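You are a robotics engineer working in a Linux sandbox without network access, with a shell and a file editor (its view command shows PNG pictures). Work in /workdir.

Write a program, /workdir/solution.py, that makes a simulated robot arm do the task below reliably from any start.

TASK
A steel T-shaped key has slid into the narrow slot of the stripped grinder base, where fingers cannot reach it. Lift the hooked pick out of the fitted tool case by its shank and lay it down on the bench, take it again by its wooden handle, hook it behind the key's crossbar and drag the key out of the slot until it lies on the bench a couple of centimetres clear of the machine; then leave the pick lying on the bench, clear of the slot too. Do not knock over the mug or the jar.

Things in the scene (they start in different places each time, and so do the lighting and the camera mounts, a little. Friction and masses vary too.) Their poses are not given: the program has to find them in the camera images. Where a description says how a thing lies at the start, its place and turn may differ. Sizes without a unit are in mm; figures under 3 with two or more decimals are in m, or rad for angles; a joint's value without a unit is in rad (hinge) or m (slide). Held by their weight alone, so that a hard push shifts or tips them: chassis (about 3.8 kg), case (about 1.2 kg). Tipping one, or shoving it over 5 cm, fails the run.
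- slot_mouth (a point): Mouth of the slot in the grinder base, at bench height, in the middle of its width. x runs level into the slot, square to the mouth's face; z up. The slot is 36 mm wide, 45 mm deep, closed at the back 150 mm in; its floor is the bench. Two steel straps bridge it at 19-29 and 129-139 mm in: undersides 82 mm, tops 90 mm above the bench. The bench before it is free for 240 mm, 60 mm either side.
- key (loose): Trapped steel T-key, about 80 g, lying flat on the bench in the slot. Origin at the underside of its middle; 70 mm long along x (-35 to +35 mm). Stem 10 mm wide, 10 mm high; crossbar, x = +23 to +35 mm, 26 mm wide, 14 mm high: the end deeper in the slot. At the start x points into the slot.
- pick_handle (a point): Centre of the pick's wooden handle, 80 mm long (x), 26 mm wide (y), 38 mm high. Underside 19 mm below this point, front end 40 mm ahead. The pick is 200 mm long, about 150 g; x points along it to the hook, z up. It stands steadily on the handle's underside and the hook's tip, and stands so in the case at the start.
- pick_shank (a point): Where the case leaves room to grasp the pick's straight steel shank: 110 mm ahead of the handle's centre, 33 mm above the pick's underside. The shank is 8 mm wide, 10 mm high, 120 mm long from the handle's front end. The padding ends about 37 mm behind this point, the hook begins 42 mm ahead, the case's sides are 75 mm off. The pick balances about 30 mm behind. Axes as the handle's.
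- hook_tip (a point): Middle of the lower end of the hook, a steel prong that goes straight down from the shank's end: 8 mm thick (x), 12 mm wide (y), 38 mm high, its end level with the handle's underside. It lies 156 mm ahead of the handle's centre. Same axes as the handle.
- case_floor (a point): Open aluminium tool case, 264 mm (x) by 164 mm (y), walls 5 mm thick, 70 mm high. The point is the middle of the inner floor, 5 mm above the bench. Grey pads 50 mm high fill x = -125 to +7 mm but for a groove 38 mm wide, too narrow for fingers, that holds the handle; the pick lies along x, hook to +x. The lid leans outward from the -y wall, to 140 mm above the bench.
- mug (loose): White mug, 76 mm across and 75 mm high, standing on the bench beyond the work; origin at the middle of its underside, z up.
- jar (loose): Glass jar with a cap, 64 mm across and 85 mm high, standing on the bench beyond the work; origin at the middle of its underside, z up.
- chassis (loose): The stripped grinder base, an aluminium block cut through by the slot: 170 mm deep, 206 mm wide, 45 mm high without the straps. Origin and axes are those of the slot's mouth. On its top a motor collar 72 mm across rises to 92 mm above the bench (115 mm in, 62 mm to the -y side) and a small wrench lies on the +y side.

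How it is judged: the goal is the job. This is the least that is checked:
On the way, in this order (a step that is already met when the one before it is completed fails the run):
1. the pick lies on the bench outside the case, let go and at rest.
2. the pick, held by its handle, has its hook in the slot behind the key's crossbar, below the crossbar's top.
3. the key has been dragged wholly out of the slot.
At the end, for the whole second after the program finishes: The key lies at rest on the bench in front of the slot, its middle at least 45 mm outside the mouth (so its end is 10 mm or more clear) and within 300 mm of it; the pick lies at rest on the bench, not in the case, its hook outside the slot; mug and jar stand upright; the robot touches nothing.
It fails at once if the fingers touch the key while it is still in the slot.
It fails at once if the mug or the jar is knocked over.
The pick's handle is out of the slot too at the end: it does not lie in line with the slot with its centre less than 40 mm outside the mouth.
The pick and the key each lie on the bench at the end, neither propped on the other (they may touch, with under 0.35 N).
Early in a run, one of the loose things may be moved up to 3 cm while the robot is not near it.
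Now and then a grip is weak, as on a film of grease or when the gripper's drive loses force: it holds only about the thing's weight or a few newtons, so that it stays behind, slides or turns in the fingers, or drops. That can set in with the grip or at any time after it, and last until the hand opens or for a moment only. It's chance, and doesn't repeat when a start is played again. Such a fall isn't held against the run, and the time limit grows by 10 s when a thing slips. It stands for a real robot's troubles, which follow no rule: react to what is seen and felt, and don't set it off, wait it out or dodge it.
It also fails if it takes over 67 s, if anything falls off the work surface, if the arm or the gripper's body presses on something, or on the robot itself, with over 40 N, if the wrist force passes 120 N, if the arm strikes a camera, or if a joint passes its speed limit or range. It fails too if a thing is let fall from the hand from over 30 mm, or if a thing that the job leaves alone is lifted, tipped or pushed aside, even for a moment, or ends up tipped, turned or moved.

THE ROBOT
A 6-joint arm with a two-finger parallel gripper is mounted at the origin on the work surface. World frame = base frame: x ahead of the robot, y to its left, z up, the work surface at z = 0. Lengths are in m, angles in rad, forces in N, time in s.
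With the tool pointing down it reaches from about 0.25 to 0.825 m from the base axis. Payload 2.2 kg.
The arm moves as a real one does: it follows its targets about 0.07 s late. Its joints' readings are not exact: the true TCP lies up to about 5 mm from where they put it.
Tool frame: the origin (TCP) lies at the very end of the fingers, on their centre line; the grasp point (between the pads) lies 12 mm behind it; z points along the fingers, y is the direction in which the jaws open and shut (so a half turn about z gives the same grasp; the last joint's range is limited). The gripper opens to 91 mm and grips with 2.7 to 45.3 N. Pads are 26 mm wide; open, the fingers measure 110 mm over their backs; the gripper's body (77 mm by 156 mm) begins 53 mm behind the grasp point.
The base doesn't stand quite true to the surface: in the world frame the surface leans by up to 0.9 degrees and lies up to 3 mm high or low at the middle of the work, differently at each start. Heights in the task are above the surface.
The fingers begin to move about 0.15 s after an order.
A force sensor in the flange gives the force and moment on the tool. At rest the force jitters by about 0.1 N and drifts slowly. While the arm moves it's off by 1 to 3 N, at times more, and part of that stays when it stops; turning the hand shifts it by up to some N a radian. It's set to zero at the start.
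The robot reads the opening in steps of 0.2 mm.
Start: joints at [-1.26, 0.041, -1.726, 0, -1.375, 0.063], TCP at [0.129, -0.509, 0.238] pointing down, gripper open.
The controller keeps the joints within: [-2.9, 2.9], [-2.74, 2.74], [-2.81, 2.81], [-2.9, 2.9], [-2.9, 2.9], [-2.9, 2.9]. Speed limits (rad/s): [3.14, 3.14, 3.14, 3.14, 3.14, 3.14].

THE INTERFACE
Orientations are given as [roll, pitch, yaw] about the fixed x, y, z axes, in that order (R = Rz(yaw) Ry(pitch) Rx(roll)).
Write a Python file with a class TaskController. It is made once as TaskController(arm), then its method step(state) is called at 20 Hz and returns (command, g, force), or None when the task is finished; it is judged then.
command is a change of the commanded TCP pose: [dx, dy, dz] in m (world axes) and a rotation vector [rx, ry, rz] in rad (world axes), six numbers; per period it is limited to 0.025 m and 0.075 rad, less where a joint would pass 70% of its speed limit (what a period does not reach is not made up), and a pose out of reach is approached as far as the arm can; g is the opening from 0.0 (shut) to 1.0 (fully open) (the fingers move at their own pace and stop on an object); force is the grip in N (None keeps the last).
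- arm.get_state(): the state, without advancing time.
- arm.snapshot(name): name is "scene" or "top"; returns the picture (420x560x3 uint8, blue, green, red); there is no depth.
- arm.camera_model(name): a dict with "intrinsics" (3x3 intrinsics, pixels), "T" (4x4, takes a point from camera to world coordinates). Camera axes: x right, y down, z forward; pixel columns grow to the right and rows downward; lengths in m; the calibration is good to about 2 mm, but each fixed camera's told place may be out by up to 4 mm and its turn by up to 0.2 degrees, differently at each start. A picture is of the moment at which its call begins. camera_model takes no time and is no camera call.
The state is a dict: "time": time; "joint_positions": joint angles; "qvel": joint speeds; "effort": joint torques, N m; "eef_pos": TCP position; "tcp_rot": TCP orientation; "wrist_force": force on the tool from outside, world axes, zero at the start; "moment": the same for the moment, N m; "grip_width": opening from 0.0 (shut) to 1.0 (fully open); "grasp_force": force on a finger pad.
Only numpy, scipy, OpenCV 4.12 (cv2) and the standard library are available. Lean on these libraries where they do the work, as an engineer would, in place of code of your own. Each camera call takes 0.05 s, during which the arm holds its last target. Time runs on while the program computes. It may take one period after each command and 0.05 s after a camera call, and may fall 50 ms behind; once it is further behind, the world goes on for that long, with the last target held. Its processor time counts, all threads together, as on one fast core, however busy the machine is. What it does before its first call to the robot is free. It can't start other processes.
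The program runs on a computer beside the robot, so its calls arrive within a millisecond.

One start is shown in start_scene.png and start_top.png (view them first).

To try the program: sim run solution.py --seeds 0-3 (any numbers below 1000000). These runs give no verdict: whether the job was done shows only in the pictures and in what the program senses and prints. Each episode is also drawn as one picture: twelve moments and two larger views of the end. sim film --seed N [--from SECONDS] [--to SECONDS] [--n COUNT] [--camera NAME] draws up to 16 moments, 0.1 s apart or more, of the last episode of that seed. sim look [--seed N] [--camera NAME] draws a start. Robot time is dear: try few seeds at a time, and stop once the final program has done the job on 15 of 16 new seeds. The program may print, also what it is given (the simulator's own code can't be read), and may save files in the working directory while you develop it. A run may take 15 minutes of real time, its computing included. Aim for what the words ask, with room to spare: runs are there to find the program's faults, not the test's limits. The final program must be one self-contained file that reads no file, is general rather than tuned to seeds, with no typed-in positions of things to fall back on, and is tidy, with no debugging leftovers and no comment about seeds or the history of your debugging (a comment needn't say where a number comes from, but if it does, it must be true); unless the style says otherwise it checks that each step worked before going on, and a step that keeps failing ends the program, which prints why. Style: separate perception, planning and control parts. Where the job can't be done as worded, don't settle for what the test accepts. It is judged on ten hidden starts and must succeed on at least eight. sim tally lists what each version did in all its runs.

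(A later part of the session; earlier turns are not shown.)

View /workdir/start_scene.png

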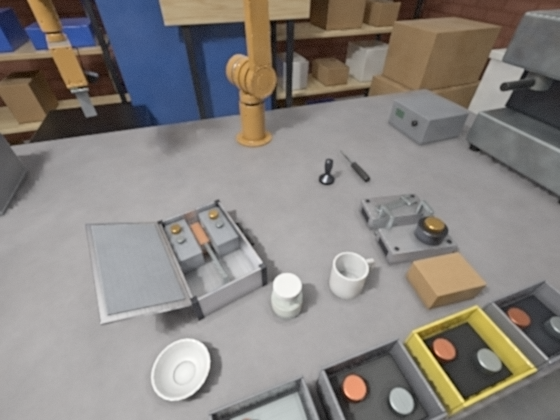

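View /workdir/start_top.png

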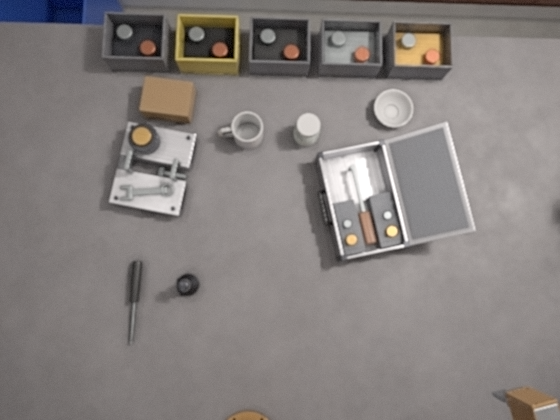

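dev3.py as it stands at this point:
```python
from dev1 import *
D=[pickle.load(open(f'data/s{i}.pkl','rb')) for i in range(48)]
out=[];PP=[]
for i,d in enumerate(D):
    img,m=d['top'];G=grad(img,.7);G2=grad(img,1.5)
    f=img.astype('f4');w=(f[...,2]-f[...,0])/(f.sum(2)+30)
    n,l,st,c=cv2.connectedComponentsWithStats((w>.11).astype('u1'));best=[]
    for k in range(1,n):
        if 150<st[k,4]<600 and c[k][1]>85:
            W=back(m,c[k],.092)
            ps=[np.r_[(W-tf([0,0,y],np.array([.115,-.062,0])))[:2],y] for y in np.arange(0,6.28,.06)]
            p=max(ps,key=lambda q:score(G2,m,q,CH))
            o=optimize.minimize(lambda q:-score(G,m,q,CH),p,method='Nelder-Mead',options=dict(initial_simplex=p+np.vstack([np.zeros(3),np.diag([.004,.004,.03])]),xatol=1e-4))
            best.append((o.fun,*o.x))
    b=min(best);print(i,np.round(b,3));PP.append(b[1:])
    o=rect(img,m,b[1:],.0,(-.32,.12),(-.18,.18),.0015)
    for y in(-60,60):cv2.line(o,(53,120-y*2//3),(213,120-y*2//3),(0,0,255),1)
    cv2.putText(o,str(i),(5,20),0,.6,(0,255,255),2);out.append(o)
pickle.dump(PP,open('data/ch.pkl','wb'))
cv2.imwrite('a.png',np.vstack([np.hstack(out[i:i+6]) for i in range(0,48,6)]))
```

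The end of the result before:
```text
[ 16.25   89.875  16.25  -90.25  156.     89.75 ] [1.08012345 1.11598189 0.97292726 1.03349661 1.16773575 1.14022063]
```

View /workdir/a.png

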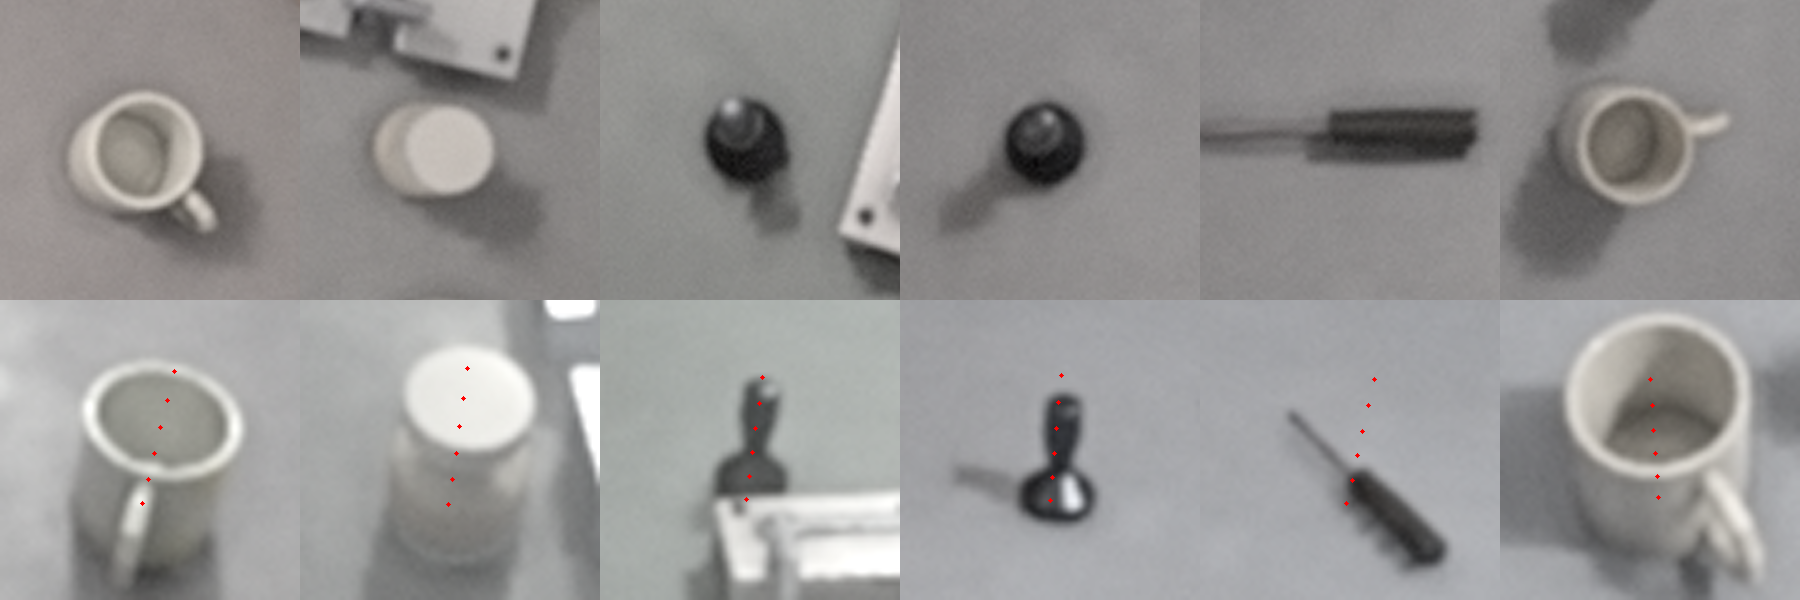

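```bash
cd /workdir; cat > p1.py <<'E'
"""Take the hooked pick from its case and drag the T-key out of the grinder base with it.

Perception fits wire-frame models of the things to the camera pictures. Planning finds a
place for the pick and collision-free paths for it. Control runs the steps under force
guards and looks again after each of them. Poses are 4x4 matrices. Lengths are in m, but
the tables of shapes are written in mm. A pick's pose has its origin at the hook's tip.
"""
from dataclasses import dataclass
from functools import cached_property

import cv2
import numpy as np
from scipy import ndimage, optimize
from scipy.spatial.transform import Rotation

cv2.setNumThreads(1)

MM = 1e-3
DT = 0.05
HANDLE = np.array([-156, 0, 19]) * MM        # centre of the handle, in the pick's frame
HANDLE_SIZE = np.array([80, 26, 38]) * MM
KEY_HALF_LENGTH = 35 * MM


class StepFailed(Exception):
    """A step did not work; the message says why."""


# ---------------------------------------------------------------------------- geometry

def pose(x=0.0, y=0.0, z=0.0, yaw=0.0, pitch=0.0, roll=0.0):
    """A positive pitch lowers the +x end."""
    T = np.eye(4)
    T[:3, :3] = Rotation.from_euler("xyz", [roll, pitch, yaw]).as_matrix()
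    T[:3, 3] = x, y, z
    return T


def flat_poses(x, y, yaw):
    """Poses on the bench, one for each element of the broadcast arguments."""
    x, y, yaw = (a.ravel() for a in np.broadcast_arrays(x, y, yaw))
    T = np.tile(np.eye(4), (len(x), 1, 1))
    T[:, 0, 0] = T[:, 1, 1] = np.cos(yaw)
    T[:, 1, 0], T[:, 0, 1] = np.sin(yaw), -np.sin(yaw)
    T[:, 0, 3], T[:, 1, 3] = x, y
    return T


def transform(T, points):
    """Points (n, 3) moved by one pose or by a stack of poses."""
    return points @ np.swapaxes(T[..., :3, :3], -1, -2) + T[..., None, :3, 3]


def relative(frame, T):
    return np.linalg.inv(frame) @ T


def yaw_of(T):
    return np.arctan2(T[1, 0], T[0, 0])


def wrap(angle):
    return (angle + np.pi) % (2 * np.pi) - np.pi


def difference(A, B):
    """Shift and rotation vector, in world axes, that take pose A to pose B."""
    turn = Rotation.from_matrix(B[:3, :3] @ A[:3, :3].T).as_rotvec()
    return np.r_[B[:3, 3] - A[:3, 3], turn]


def displaced(T, delta):
    """Pose T after a shift and, if six numbers are given, a turn, in world axes."""
    T = T.copy()
    T[:3, 3] += delta[:3]
    if len(delta) == 6:
        T[:3, :3] = Rotation.from_rotvec(delta[3:]).as_matrix() @ T[:3, :3]
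    return T


def raised(T, height):
    return displaced(T, [0, 0, height])


@dataclass
class Solid:
    """An upright prism: a rectangle (mm, in frame) grown by a radius, between two heights."""
    frame: np.ndarray
    x: tuple
    y: tuple
    z: tuple
    radius: float = 0.0

    def distance(self, points):
        """Signed distance of world points from the surface, in m."""
        local = (points - self.frame[:3, 3]) @ self.frame[:3, :3] / MM
        dx, dy, dz = (np.maximum(lo - local[..., i], local[..., i] - hi)
                      for i, (lo, hi) in enumerate((self.x, self.y, self.z)))
        return self._join(self._join(dx, dy) - self.radius, dz) * MM

    @staticmethod
    def _join(a, b):
        outside = np.sqrt(np.maximum(a, 0) ** 2 + np.maximum(b, 0) ** 2)
        return outside + np.minimum(np.maximum(a, b), 0)


def cylinder(frame, radius, height):
    return Solid(frame, (0, 0), (0, 0), (-50, height), radius)


def chassis_solids(slot):
    blocks = [((0, 170), (18, 103), (-50, 55)), ((0, 170), (-103, -18), (-50, 45)),
              ((150, 170), (-18, 18), (-50, 45)), ((19, 29), (-26, 26), (82, 90)),
              ((129, 139), (-26, 26), (82, 90)), ((19, 29), (18, 26), (45, 90)),
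              ((19, 29), (-26, -18), (45, 90))]
    collar = cylinder(slot @ pose(115 * MM, -62 * MM), 36, 95)
    return [Solid(slot, *block) for block in blocks] + [collar]


def case_solids(case):
    return [Solid(case, (-134, 134), (-84, 84), (-50, 71)),
            Solid(case, (-45, 45), (82, 108), (-50, 55)),        # carrying handle
            Solid(case, (-134, 134), (-240, -110), (-50, 140))]  # lid


# -------------------------------------------------------------------------- perception

class Outline:
    """Points along a thing's edges, each with the direction of its edge."""

    def __init__(self, *lines, spacing=5):
        points, directions = [], []
        for line in lines:
            for a, b in zip(line[:-1], line[1:]):
                length = np.linalg.norm(b - a)
                count = max(1, round(length / spacing))
                points += [a + (b - a) * (i + 0.5) / count for i in range(count)]
                directions += [(b - a) / length] * count
        self.points, self.directions = np.array(points) * MM, np.array(directions)


def line(z, *corners):
    return np.array([(x, y, z) for x, y in corners], float)


def rectangle(z, x0, x1, y0, y1):
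    return line(z, (x0, y0), (x1, y0), (x1, y1), (x0, y1), (x0, y0))


def circle(z, radius):
    angles = np.linspace(0, 2 * np.pi, 33)
    return line(z, *zip(radius * np.cos(angles), radius * np.sin(angles)))


CHASSIS_EDGES = Outline(line(45, (0, 18), (0, 103), (170, 103), (170, -103), (0, -103),
                             (0, -18), (150, -18), (150, 18), (0, 18)))
CHASSIS_BOLTS = line(45, (15, 90), (15, -90), (155, 90)) * MM
CHASSIS_CAP = np.array([115, -62, 92]) * MM
CASE_EDGES = Outline(rectangle(70, -132, 132, -82, 82), rectangle(70, -127, 127, -77, 77),
                     line(55, (-125, 19), (7, 19), (7, 75)),
                     line(55, (-125, -19), (7, -19), (7, -75)), spacing=8)
CASE_KNOBS = line(62, (-90, 50), (-90, -50)) * MM
KEY_EDGES = Outline(line(10, (23, 5), (-35, 5), (-35, -5), (23, -5)),
                    line(14, (23, -5), (23, -13), (35, -13), (35, 13), (23, 13), (23, 5)),
                    spacing=3)
MUG_EDGES = Outline(circle(75, 38), circle(75, 32)[::-1], spacing=8)
MUG_HANDLE_EDGES = Outline(line(58, (44, -5), (64, -5), (64, 5), (44, 5)), spacing=3)
JAR_EDGES = Outline(circle(85, 29), spacing=8)


class View:
    """One camera's picture, with the maps that the models are matched against."""

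    def __init__(self, frames, model):
        self.image = np.mean(frames, axis=0, dtype=np.float32)
        self.K, self.T = np.asarray(model["intrinsics"]), np.asarray(model["T"])
        self.grey = np.log(self.image.sum(axis=2) / 3 + 10)
        self._gradients = {}

    @cached_property
    def warmth(self):
        """How much redder than blue a pixel is: high on wood and brass, zero on the bench."""
        image = cv2.GaussianBlur(self.image, (0, 0), 0.6)
        warmth = (image[..., 2] - image[..., 0]) / (image.sum(axis=2) + 30)
        return warmth - np.median(warmth[::6, ::6])

    @cached_property
    def spots(self):
        """High on small dark spots."""
        return cv2.GaussianBlur(self.grey, (0, 0), 3) - cv2.GaussianBlur(self.grey, (0, 0), 1)

    def gradients(self, blur):
        """Brightness gradients, scaled so that all clear edges count about the same."""
        if blur not in self._gradients:
            grey = cv2.GaussianBlur(self.grey, (0, 0), blur)
            gx, gy = cv2.Sobel(grey, -1, 1, 0) / 8, cv2.Sobel(grey, -1, 0, 1) / 8
            norm = np.sqrt(gx ** 2 + gy ** 2 + (0.04 / blur) ** 2)
            self._gradients[blur] = gx / norm, gy / norm
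        return self._gradients[blur]

    def project(self, points):
        pixels = (points - self.T[:3, 3]) @ (self.T[:3, :3] @ self.K.T)
        return pixels[..., :2] / pixels[..., 2:]

    def on_ray(self, points, z):
        """Where the lines of sight through world points cross the height z."""
        rays = points - self.T[:3, 3]
        return self.T[:3, 3] + rays * (z - self.T[2, 3]) / rays[..., 2:]

    def locate(self, pixels, z):
        """The world points at the height z that the pixels show."""
        rays = np.c_[pixels, np.ones(len(pixels))] @ np.linalg.inv(self.K).T
        return self.on_ray(transform(self.T, rays), z)

    @staticmethod
    def sample(image, pixels):
        return ndimage.map_coordinates(image, [pixels[..., 1], pixels[..., 0]],
                                       order=1, mode="nearest")

    def edges(self, outline, poses, blur=0.7):
        """Edge strength at each point of an outline; positive where the inside is brighter."""
        pixels = self.project(transform(poses, outline.points))
        along = self.project(transform(poses, outline.points + MM * outline.directions)) - pixels
        gx, gy = (self.sample(g, pixels) for g in self.gradients(blur))
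        return (gx * along[..., 1] - gy * along[..., 0]) / np.linalg.norm(along, axis=-1)

    def blobs(self, mask, z):
        """The connected parts of a mask, measured as if they lay at the height z."""
        labels, _ = ndimage.label(mask)
        for index, window in enumerate(ndimage.find_objects(labels), 1):
            rows, columns = np.nonzero(labels[window] == index)
            if len(rows) >= 25:
                pixels = np.c_[columns + window[1].start, rows + window[0].start]
                points = self.locate(pixels, z)[:, :2]
                spread, axes = np.linalg.eigh(np.cov(points.T))
                width, length = np.sqrt(12 * np.abs(spread))
                yield Blob(points.mean(axis=0), np.arctan2(axes[1, 1], axes[0, 1]), length, width)

    def warm_blobs(self, z):
        return list(self.blobs(self.warmth > 0.085, z))


@dataclass
class Blob:
    centre: np.ndarray
    yaw: float
    length: float
    width: float


def refine(score, start):
    """Climb from a flat pose to the nearest peak of a score; returns the peak and the pose."""
    steps = np.array([3 * MM, 3 * MM, 0.03])
    first = np.array([start[0, 3], start[1, 3], yaw_of(start)])

    def at(q):
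        return flat_poses(*(first + q * steps))

    result = optimize.minimize(
        lambda q: -score(at(q))[0], np.zeros(3), method="Nelder-Mead",
        options={"initial_simplex": np.vstack([np.zeros(3), np.eye(3)]),
                 "xatol": 0.05, "fatol": 1e-3, "maxfev": 120})
    return -result.fun, at(result.x)[0]


def best_of(score, poses):
    return poses[np.argmax(score(poses))]


def find_chassis(view):
    """The pose of the slot's mouth: the brass cap gives a guess, edges and bolts the fit."""
    def rough(poses):
        return np.abs(view.edges(CHASSIS_EDGES, poses, 1.5)).mean(axis=-1)

    def fine(poses):
        bolts = view.sample(view.spots, view.project(transform(poses, CHASSIS_BOLTS)))
        return np.abs(view.edges(CHASSIS_EDGES, poses)).mean(axis=-1) + bolts.mean(axis=-1)

    turns = flat_poses(0, 0, np.arange(0, 2 * np.pi, 0.06)) @ pose(*-CHASSIS_CAP[:2])
    guesses = [best_of(rough, pose(*blob.centre) @ turns)
               for blob in view.warm_blobs(CHASSIS_CAP[2])
               if 32 * MM < blob.width and blob.length < 56 * MM]
    if guesses:
        score, slot = refine(fine, best_of(rough, np.array(guesses)))
        if score > 0.7:
            return slot
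    raise StepFailed("the grinder base is not to be seen")


def find_case(view):
    """The pose of the case: its two brass knobs give a guess, its rim and pads the fit."""
    def score(poses):
        return np.abs(view.edges(CASE_EDGES, poses)).mean(axis=-1)

    knobs = [blob.centre for blob in view.warm_blobs(CASE_KNOBS[0, 2]) if blob.length < 36 * MM]
    apart = CASE_KNOBS[0, 1] - CASE_KNOBS[1, 1]
    guesses = [pose(*(a + b) / 2, yaw=np.arctan2(b[0] - a[0], a[1] - b[1]))
               @ pose(-CASE_KNOBS[0, 0])
               for a in knobs for b in knobs if abs(np.linalg.norm(a - b) - apart) < 10 * MM]
    if guesses:
        value, case = max((refine(score, guess) for guess in guesses), key=lambda fit: fit[0])
        if value > 0.5:
            return case
    raise StepFailed("the tool case is not to be seen")


def hidden_by_chassis(view, slot, points):
    """Which world points near the bench the chassis's block or its straps hide."""
    to_slot = np.linalg.inv(slot)
    x, y, _ = np.moveaxis(transform(to_slot, view.on_ray(points, 45 * MM)) / MM, -1, 0)
    block = (x > -2) & (x < 172) & (np.abs(y) < 105) & ((np.abs(y) > 15.5) | (x > 147))
    x, y, _ = np.moveaxis(transform(to_slot, view.on_ray(points, 86 * MM)) / MM, -1, 0)
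    return block | ((np.abs(y) < 28) & ((np.abs(x - 24) < 9) | (np.abs(x - 134) < 9)))


def find_key_in_slot(view, slot):
    """How well a key matches in the slot, where it is brighter than the floor, and its pose."""
    def score(poses):
        seen = ~hidden_by_chassis(view, slot, transform(poses, KEY_EDGES.points))
        return (view.edges(KEY_EDGES, poses) * seen).sum(axis=-1) / (seen.sum(axis=-1) + 8)

    x, y, yaw = np.meshgrid(np.arange(-30, 112, 2.5) * MM, np.arange(-5, 6, 2.5) * MM,
                            [-0.1, 0, 0.1])
    return refine(score, best_of(score, slot @ flat_poses(x, y, yaw)))


def find_vessels(view, known):
    """Solids for the mug and the jar, found by their bright round tops."""
    cell = 4 * MM
    x, y = np.meshgrid(np.arange(0.25, 0.9, cell), np.arange(-0.5, 0.5, cell), indexing="ij")
    solids = []
    for outline, radius, height in (MUG_EDGES, 38, 75), (JAR_EDGES, 32, 85):
        points = np.stack([x, y, np.full_like(x, height * MM)], axis=-1)
        gx, gy = np.gradient(view.sample(view.grey, view.project(points)))
        norm = np.sqrt(gx ** 2 + gy ** 2 + 0.05 ** 2)
        kernels = np.zeros((2, 23, 23), np.float32)
        for (i, j), (dx, dy, _) in zip(np.round(outline.points[:, :2] / cell).astype(int) + 11,
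                                       outline.directions):
            kernels[:, i, j] += -dy, dx
        votes = sum(cv2.filter2D(g / norm, -1, k) for g, k in zip((gx, gy), kernels))
        peaks = np.flatnonzero(votes == ndimage.maximum_filter(votes, 9))
        peaks = peaks[np.argsort(-votes.ravel()[peaks])[:30]]
        centres = points.reshape(-1, 3)[peaks] * [1, 1, 0]
        centres = centres[clearance(known + solids, centres[:, None]) > 25 * MM][:3]
        score, top = max((refine(lambda poses: view.edges(outline, poses).mean(axis=-1),
                                 pose(*centre)) for centre in centres), key=lambda fit: fit[0])
        solids.append(cylinder(top, radius, height))
        solids[-1].score = score
        if outline is MUG_EDGES:
            turns = top @ flat_poses(0, 0, np.arange(0, 2 * np.pi, 0.05))
            handle = best_of(lambda poses: view.edges(MUG_HANDLE_EDGES, poses).mean(axis=-1), turns)
            solids.append(Solid(handle, (38, 62), (0, 0), (-50, 70), 7))
    return solids


def find_clutter(view, known):
    """Solids for the dark tools on the bench: long ones lie flat, round ones stand up."""
    bench = cv2.medianBlur(view.image[::4, ::4, 1].astype(np.uint8), 25)
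    bench = cv2.resize(bench, view.grey.shape[::-1])
    dark = ndimage.binary_opening(view.image[..., 1] < 0.62 * bench, np.ones((4, 4)))
    solids = []
    for blob in view.blobs(ndimage.binary_fill_holes(dark), 15 * MM):
        frame = pose(*blob.centre, yaw=blob.yaw)
        if blob.length > 0.14 or clearance(known, frame[None, :3, 3]) < 10 * MM:
            continue
        if blob.length > 2 * blob.width:
            half = (blob.length - blob.width) / 2 / MM
            solids.append(Solid(frame, (-half, half), (0, 0), (-50, 26), blob.width / 2 / MM + 2))
        elif blob.width > 28 * MM:
            solids += [cylinder(frame, 28, 25), cylinder(frame, 18, 92)]
    return solids


def clearance(solids, points):
    """The least distance between the solids and the points (..., n, 3) of each set."""
    return np.min([solid.distance(points).min(axis=-1) for solid in solids], axis=0)
E
cat > t1.py <<'E'
from p1 import *
import pickle,time,sys
out=[]
def draw(img,v,s,col):
    a=np.linspace(0,2*np.pi,40)
    P=np.c_[np.where(np.cos(a)>0,s.x[1],s.x[0])+s.radius*np.cos(a),np.where(np.sin(a)>0,s.y[1],s.y[0])+s.radius*np.sin(a),0*a+s.z[1]]*MM
    cv2.polylines(img,[(v.project(transform(s.frame,P))*16).astype('i4')],True,col,1,cv2.LINE_AA,4)
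if __name__=='__main__':
  for i in range(48):
    d=pickle.load(open(f'data/s{i}.pkl','rb'));t=[time.time()]
    v=View([d['top'][0],d['top2']],d['top'][1])
    slot=find_chassis(v);t+=[time.time()];case=find_case(v);t+=[time.time()];ks,key=find_key_in_slot(v,slot);t+=[time.time()]
    kn=chassis_solids(slot)+case_solids(case);ves=find_vessels(v,kn);t+=[time.time()];cl=find_clutter(v,kn+ves);t+=[time.time()]
    k=relative(slot,key)
    hb=[b for b in v.warm_blobs(.043) if .06<b.length<.1 and b.width<.045]
    h=relative(case,pose(*hb[0].centre,yaw=hb[0].yaw))
    print(i,'key %.2f'%ks,np.round(k[:2,3]*1e3),'%.2f'%yaw_of(k),'mug %.2f jar %.2f'%(ves[0].score,ves[2].score),len(cl),len(hb),np.round([hb[0].length*1e3,hb[0].width*1e3,*h[:2,3]*1e3,np.degrees(wrap(2*yaw_of(h))/2)],1),np.round(np.diff(t),2))
    img=d['top'][0].copy()
    for s in kn[:2]+kn[-3:]:draw(img,v,s,(0,255,0))
    for s in ves:draw(img,v,s,(0,0,255))
    for s in cl:draw(img,v,s,(255,0,255))
    draw(img,v,Solid(key,(23,35),(-13,13),(0,14)),(0,255,255))
    out.append(img[70:380,40:520])
  for k in(0,1):cv2.imwrite('ab'[k]+'.png',np.vstack([np.hstack(out[i:i+4]) for i in range(24*k,24*k+24,4)]))
E
OMP_NUM_THREADS=1 python3 t1.py
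```

View /workdir/a.png

View /workdir/b.png

```text
0 key 0.70 [57.  3.] 0.03 mug 0.73 jar 0.82 24 2 [ 78.8  30.4 -69.7  -0.6  -0.7] [0.05 0.01 0.02 0.05 0.03]
1 key 0.54 [47. -1.] -0.01 mug 0.80 jar 0.79 16 1 [ 77.2  28.6 -73.7   0.3   0.3] [0.03 0.01 0.02 0.05 0.03]
2 key 0.68 [53.  3.] -0.01 mug 0.84 jar 0.88 26 2 [ 80.1  28.9 -65.9  -0.3  -0.5] [0.03 0.02 0.02 0.05 0.03]
3 key 0.70 [55. -0.] 0.02 mug 0.75 jar 0.82 11 1 [ 76.4  27.5 -65.9  -1.1  -0.3] [0.03 0.01 0.02 0.05 0.02]
4 key 0.60 [53.  1.] 0.01 mug 0.73 jar 0.84 18 1 [ 80.1  33.3 -71.1  -4.6   1.1] [0.03 0.01 0.02 0.04 0.02]
5 key 0.64 [45.  1.] -0.04 mug 0.75 jar 0.87 19 1 [ 76.2  25.4 -67.8  -0.6  -0. ] [0.03 0.01 0.02 0.04 0.02]
6 key 0.70 [59.  1.] -0.00 mug 0.71 jar 0.86 16 2 [ 76.5  27.7 -73.   -0.1  -0.1] [0.03 0.01 0.02 0.04 0.02]
7 key 0.70 [48.  1.] 0.07 mug 0.76 jar 0.84 12 2 [ 76.4  25.2 -65.8   1.3   0.5] [0.03 0.01 0.02 0.04 0.02]
8 key 0.73 [58.  0.] 0.01 mug 0.77 jar 0.86 13 2 [ 75.5  30.6 -72.7  -2.7  -1.7] [0.03 0.02 0.02 0.04 0.02]
9 key 0.62 [55.  2.] 0.02 mug 0.76 jar 0.82 20 3 [ 75.1  27.4 -69.3  -1.3  -0.2] [0.03 0.02 0.02 0.04 0.02]
10 key 0.57 [51. -3.] 0.04 mug 0.71 jar 0.85 20 2 [ 76.2  27.9 -69.6   0.3   0.6] [0.03 0.01 0.02 0.05 0.02]
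11 key 0.71 [44.  1.] -0.09 mug 0.76 jar 0.83 22 1 [ 79.8  30.5 -72.1  -2.1   1.5] [0.03 0.02 0.02 0.04 0.02]
12 key 0.73 [47. -1.] -0.01 mug 0.77 jar 0.84 16 2 [ 79.3  31.9 -68.5   0.    0.8] [0.03 0.01 0.02 0.04 0.02]
13 key 0.73 [44.  3.] -0.00 mug 0.73 jar 0.84 20 1 [ 72.   23.8 -67.   -0.7   1.4] [0.03 0.01 0.02 0.04 0.02]
14 key 0.71 [53. -1.] 0.08 mug 0.80 jar 0.86 23 1 [ 72.4  30.3 -69.3  -1.2  -0.2] [0.03 0.01 0.02 0.04 0.03]
15 key 0.69 [51. -1.] 0.04 mug 0.76 jar 0.88 18 1 [ 71.1  27.2 -69.6  -0.7   1.2] [0.03 0.01 0.02 0.04 0.02]
16 key 0.54 [51. -3.] 0.08 mug 0.77 jar 0.86 20 1 [ 82.5  33.2 -68.1  -1.2  -0.1] [0.03 0.02 0.02 0.04 0.02]
17 key 0.68 [47.  1.] 0.01 mug 0.70 jar 0.78 16 2 [ 71.1  24.1 -67.2   1.1   0.6] [0.03 0.02 0.02 0.04 0.02]
18 key 0.73 [59.  1.] 0.03 mug 0.72 jar 0.85 17 1 [ 77.   31.6 -71.6  -1.1   2.1] [0.03 0.01 0.02 0.04 0.02]
19 key 0.72 [47.  1.] 0.01 mug 0.78 jar 0.88 14 2 [ 76.   30.7 -68.7  -1.8   0.4] [0.03 0.01 0.02 0.04 0.02]
20 key 0.71 [48. -1.] 0.06 mug 0.66 jar 0.83 16 2 [ 68.9  27.8 -68.8  -4.5  -0.5] [0.04 0.02 0.02 0.04 0.02]
21 key 0.71 [53.  1.] -0.01 mug 0.71 jar 0.77 14 1 [ 78.2  29.4 -69.   -1.4   0.5] [0.03 0.01 0.02 0.05 0.02]
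22 key 0.69 [50.  1.] 0.03 mug 0.82 jar 0.88 13 1 [ 75.7  29.9 -68.3  -1.2   0.5] [0.03 0.01 0.02 0.05 0.02]
23 key 0.70 [53.  2.] 0.01 mug 0.79 jar 0.90 19 1 [ 73.4  30.  -68.6  -2.7   1.4] [0.03 0.01 0.02 0.04 0.03]
24 key 0.76 [53.  0.] -0.00 mug 0.79 jar 0.88 13 2 [ 79.2  29.2 -70.1   0.    0.9] [0.03 0.02 0.02 0.05 0.02]
25 key 0.59 [42. -1.] 0.06 mug 0.81 jar 0.81 18 1 [ 72.   27.6 -64.9  -3.9   1.4] [0.03 0.01 0.02 0.04 0.03]
26 key 0.67 [57. -1.] -0.11 mug 0.73 jar 0.80 10 2 [ 74.5  28.6 -71.7  -0.5   0.6] [0.03 0.02 0.02 0.05 0.02]
27 key 0.73 [57. -1.] 0.01 mug 0.79 jar 0.93 16 1 [ 76.2  29.1 -68.2  -0.8  -0.2] [0.03 0.02 0.02 0.04 0.02]
28 key 0.73 [42. -1.] 0.07 mug 0.81 jar 0.84 19 2 [ 78.1  30.8 -71.5  -0.9  -0.9] [0.03 0.01 0.02 0.04 0.02]
29 key 0.75 [44. -2.] 0.00 mug 0.77 jar 0.87 23 1 [ 79.5  29.2 -66.6  -2.2   0.9] [0.03 0.02 0.02 0.04 0.03]
30 key 0.73 [55.  2.] -0.01 mug 0.82 jar 0.88 15 2 [ 79.8  32.1 -68.6  -1.3   0.3] [0.03 0.02 0.02 0.05 0.02]
31 key 0.68 [54. -2.] 0.01 mug 0.72 jar 0.79 16 1 [ 79.2  29.9 -73.1  -2.   -0. ] [0.03 0.01 0.02 0.04 0.02]
32 key 0.74 [56.  3.] 0.03 mug 0.75 jar 0.80 12 2 [ 78.1  28.8 -68.6  -1.3   0.6] [0.03 0.02 0.02 0.05 0.02]
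33 key 0.65 [52.  0.] 0.03 mug 0.73 jar 0.81 21 2 [ 77.4  30.5 -67.5  -1.1   0.8] [0.03 0.02 0.02 0.04 0.03]
34 key 0.69 [50.  1.] 0.05 mug 0.79 jar 0.85 14 1 [ 71.3  27.4 -67.   -1.8   1.4] [0.03 0.01 0.02 0.05 0.02]
35 key 0.66 [44. -2.] 0.03 mug 0.75 jar 0.80 13 1 [ 75.1  29.8 -73.4  -0.9  -0.5] [0.03 0.01 0.02 0.04 0.02]
36 key 0.75 [54.  1.] 0.09 mug 0.84 jar 0.91 17 2 [ 76.6  29.4 -71.2  -0.8   0.3] [0.03 0.01 0.02 0.04 0.02]
37 key 0.50 [79.  1.] 0.00 mug 0.80 jar 0.84 15 2 [ 78.9  30.8 -66.9  -1.2  -0.9] [0.03 0.01 0.02 0.05 0.02]
38 key 0.73 [59. -2.] 0.09 mug 0.76 jar 0.87 16 2 [ 76.8  33.  -69.6  -3.5  -1.1] [0.03 0.01 0.02 0.04 0.02]
39 key 0.74 [52.  1.] -0.03 mug 0.76 jar 0.89 21 1 [ 76.   31.9 -67.7  -0.6  -1.2] [0.03 0.01 0.02 0.04 0.03]
40 key 0.61 [55.  3.] -0.02 mug 0.78 jar 0.82 18 2 [ 71.7  26.4 -68.9  -1.1  -0.3] [0.03 0.01 0.02 0.04 0.02]
41 key 0.71 [57. -1.] 0.07 mug 0.74 jar 0.83 21 2 [ 71.8  29.3 -67.6  -2.4   0.7] [0.03 0.01 0.02 0.04 0.02]
42 key 0.52 [43.  3.] 0.12 mug 0.81 jar 0.82 10 1 [ 75.6  29.  -70.8  -0.7  -1.3] [0.03 0.01 0.02 0.04 0.02]
43 key 0.53 [52. -1.] -0.01 mug 0.69 jar 0.84 22 2 [ 77.   28.6 -68.8  -0.6   1.3] [0.03 0.02 0.02 0.04 0.02]
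44 key 0.74 [45.  1.] 0.00 mug 0.79 jar 0.89 17 2 [ 78.6  28.2 -67.1  -1.   -0.8] [0.03 0.01 0.02 0.05 0.02]
45 key 0.60 [51. -1.] 0.01 mug 0.71 jar 0.82 21 1 [ 78.2  30.6 -70.7  -0.4   0.8] [0.03 0.02 0.02 0.05 0.03]
46 key 0.71 [58. -2.] 0.04 mug 0.70 jar 0.79 15 2 [ 70.1  20.5 -75.5  -1.1   1. ] [0.03 0.02 0.02 0.04 0.02]
47 key 0.75 [60. -0.] 0.06 mug 0.80 jar 0.85 14 1 [ 78.1  29.1 -69.6  -0.1   0.3] [0.03 0.01 0.02 0.04 0.02]
```

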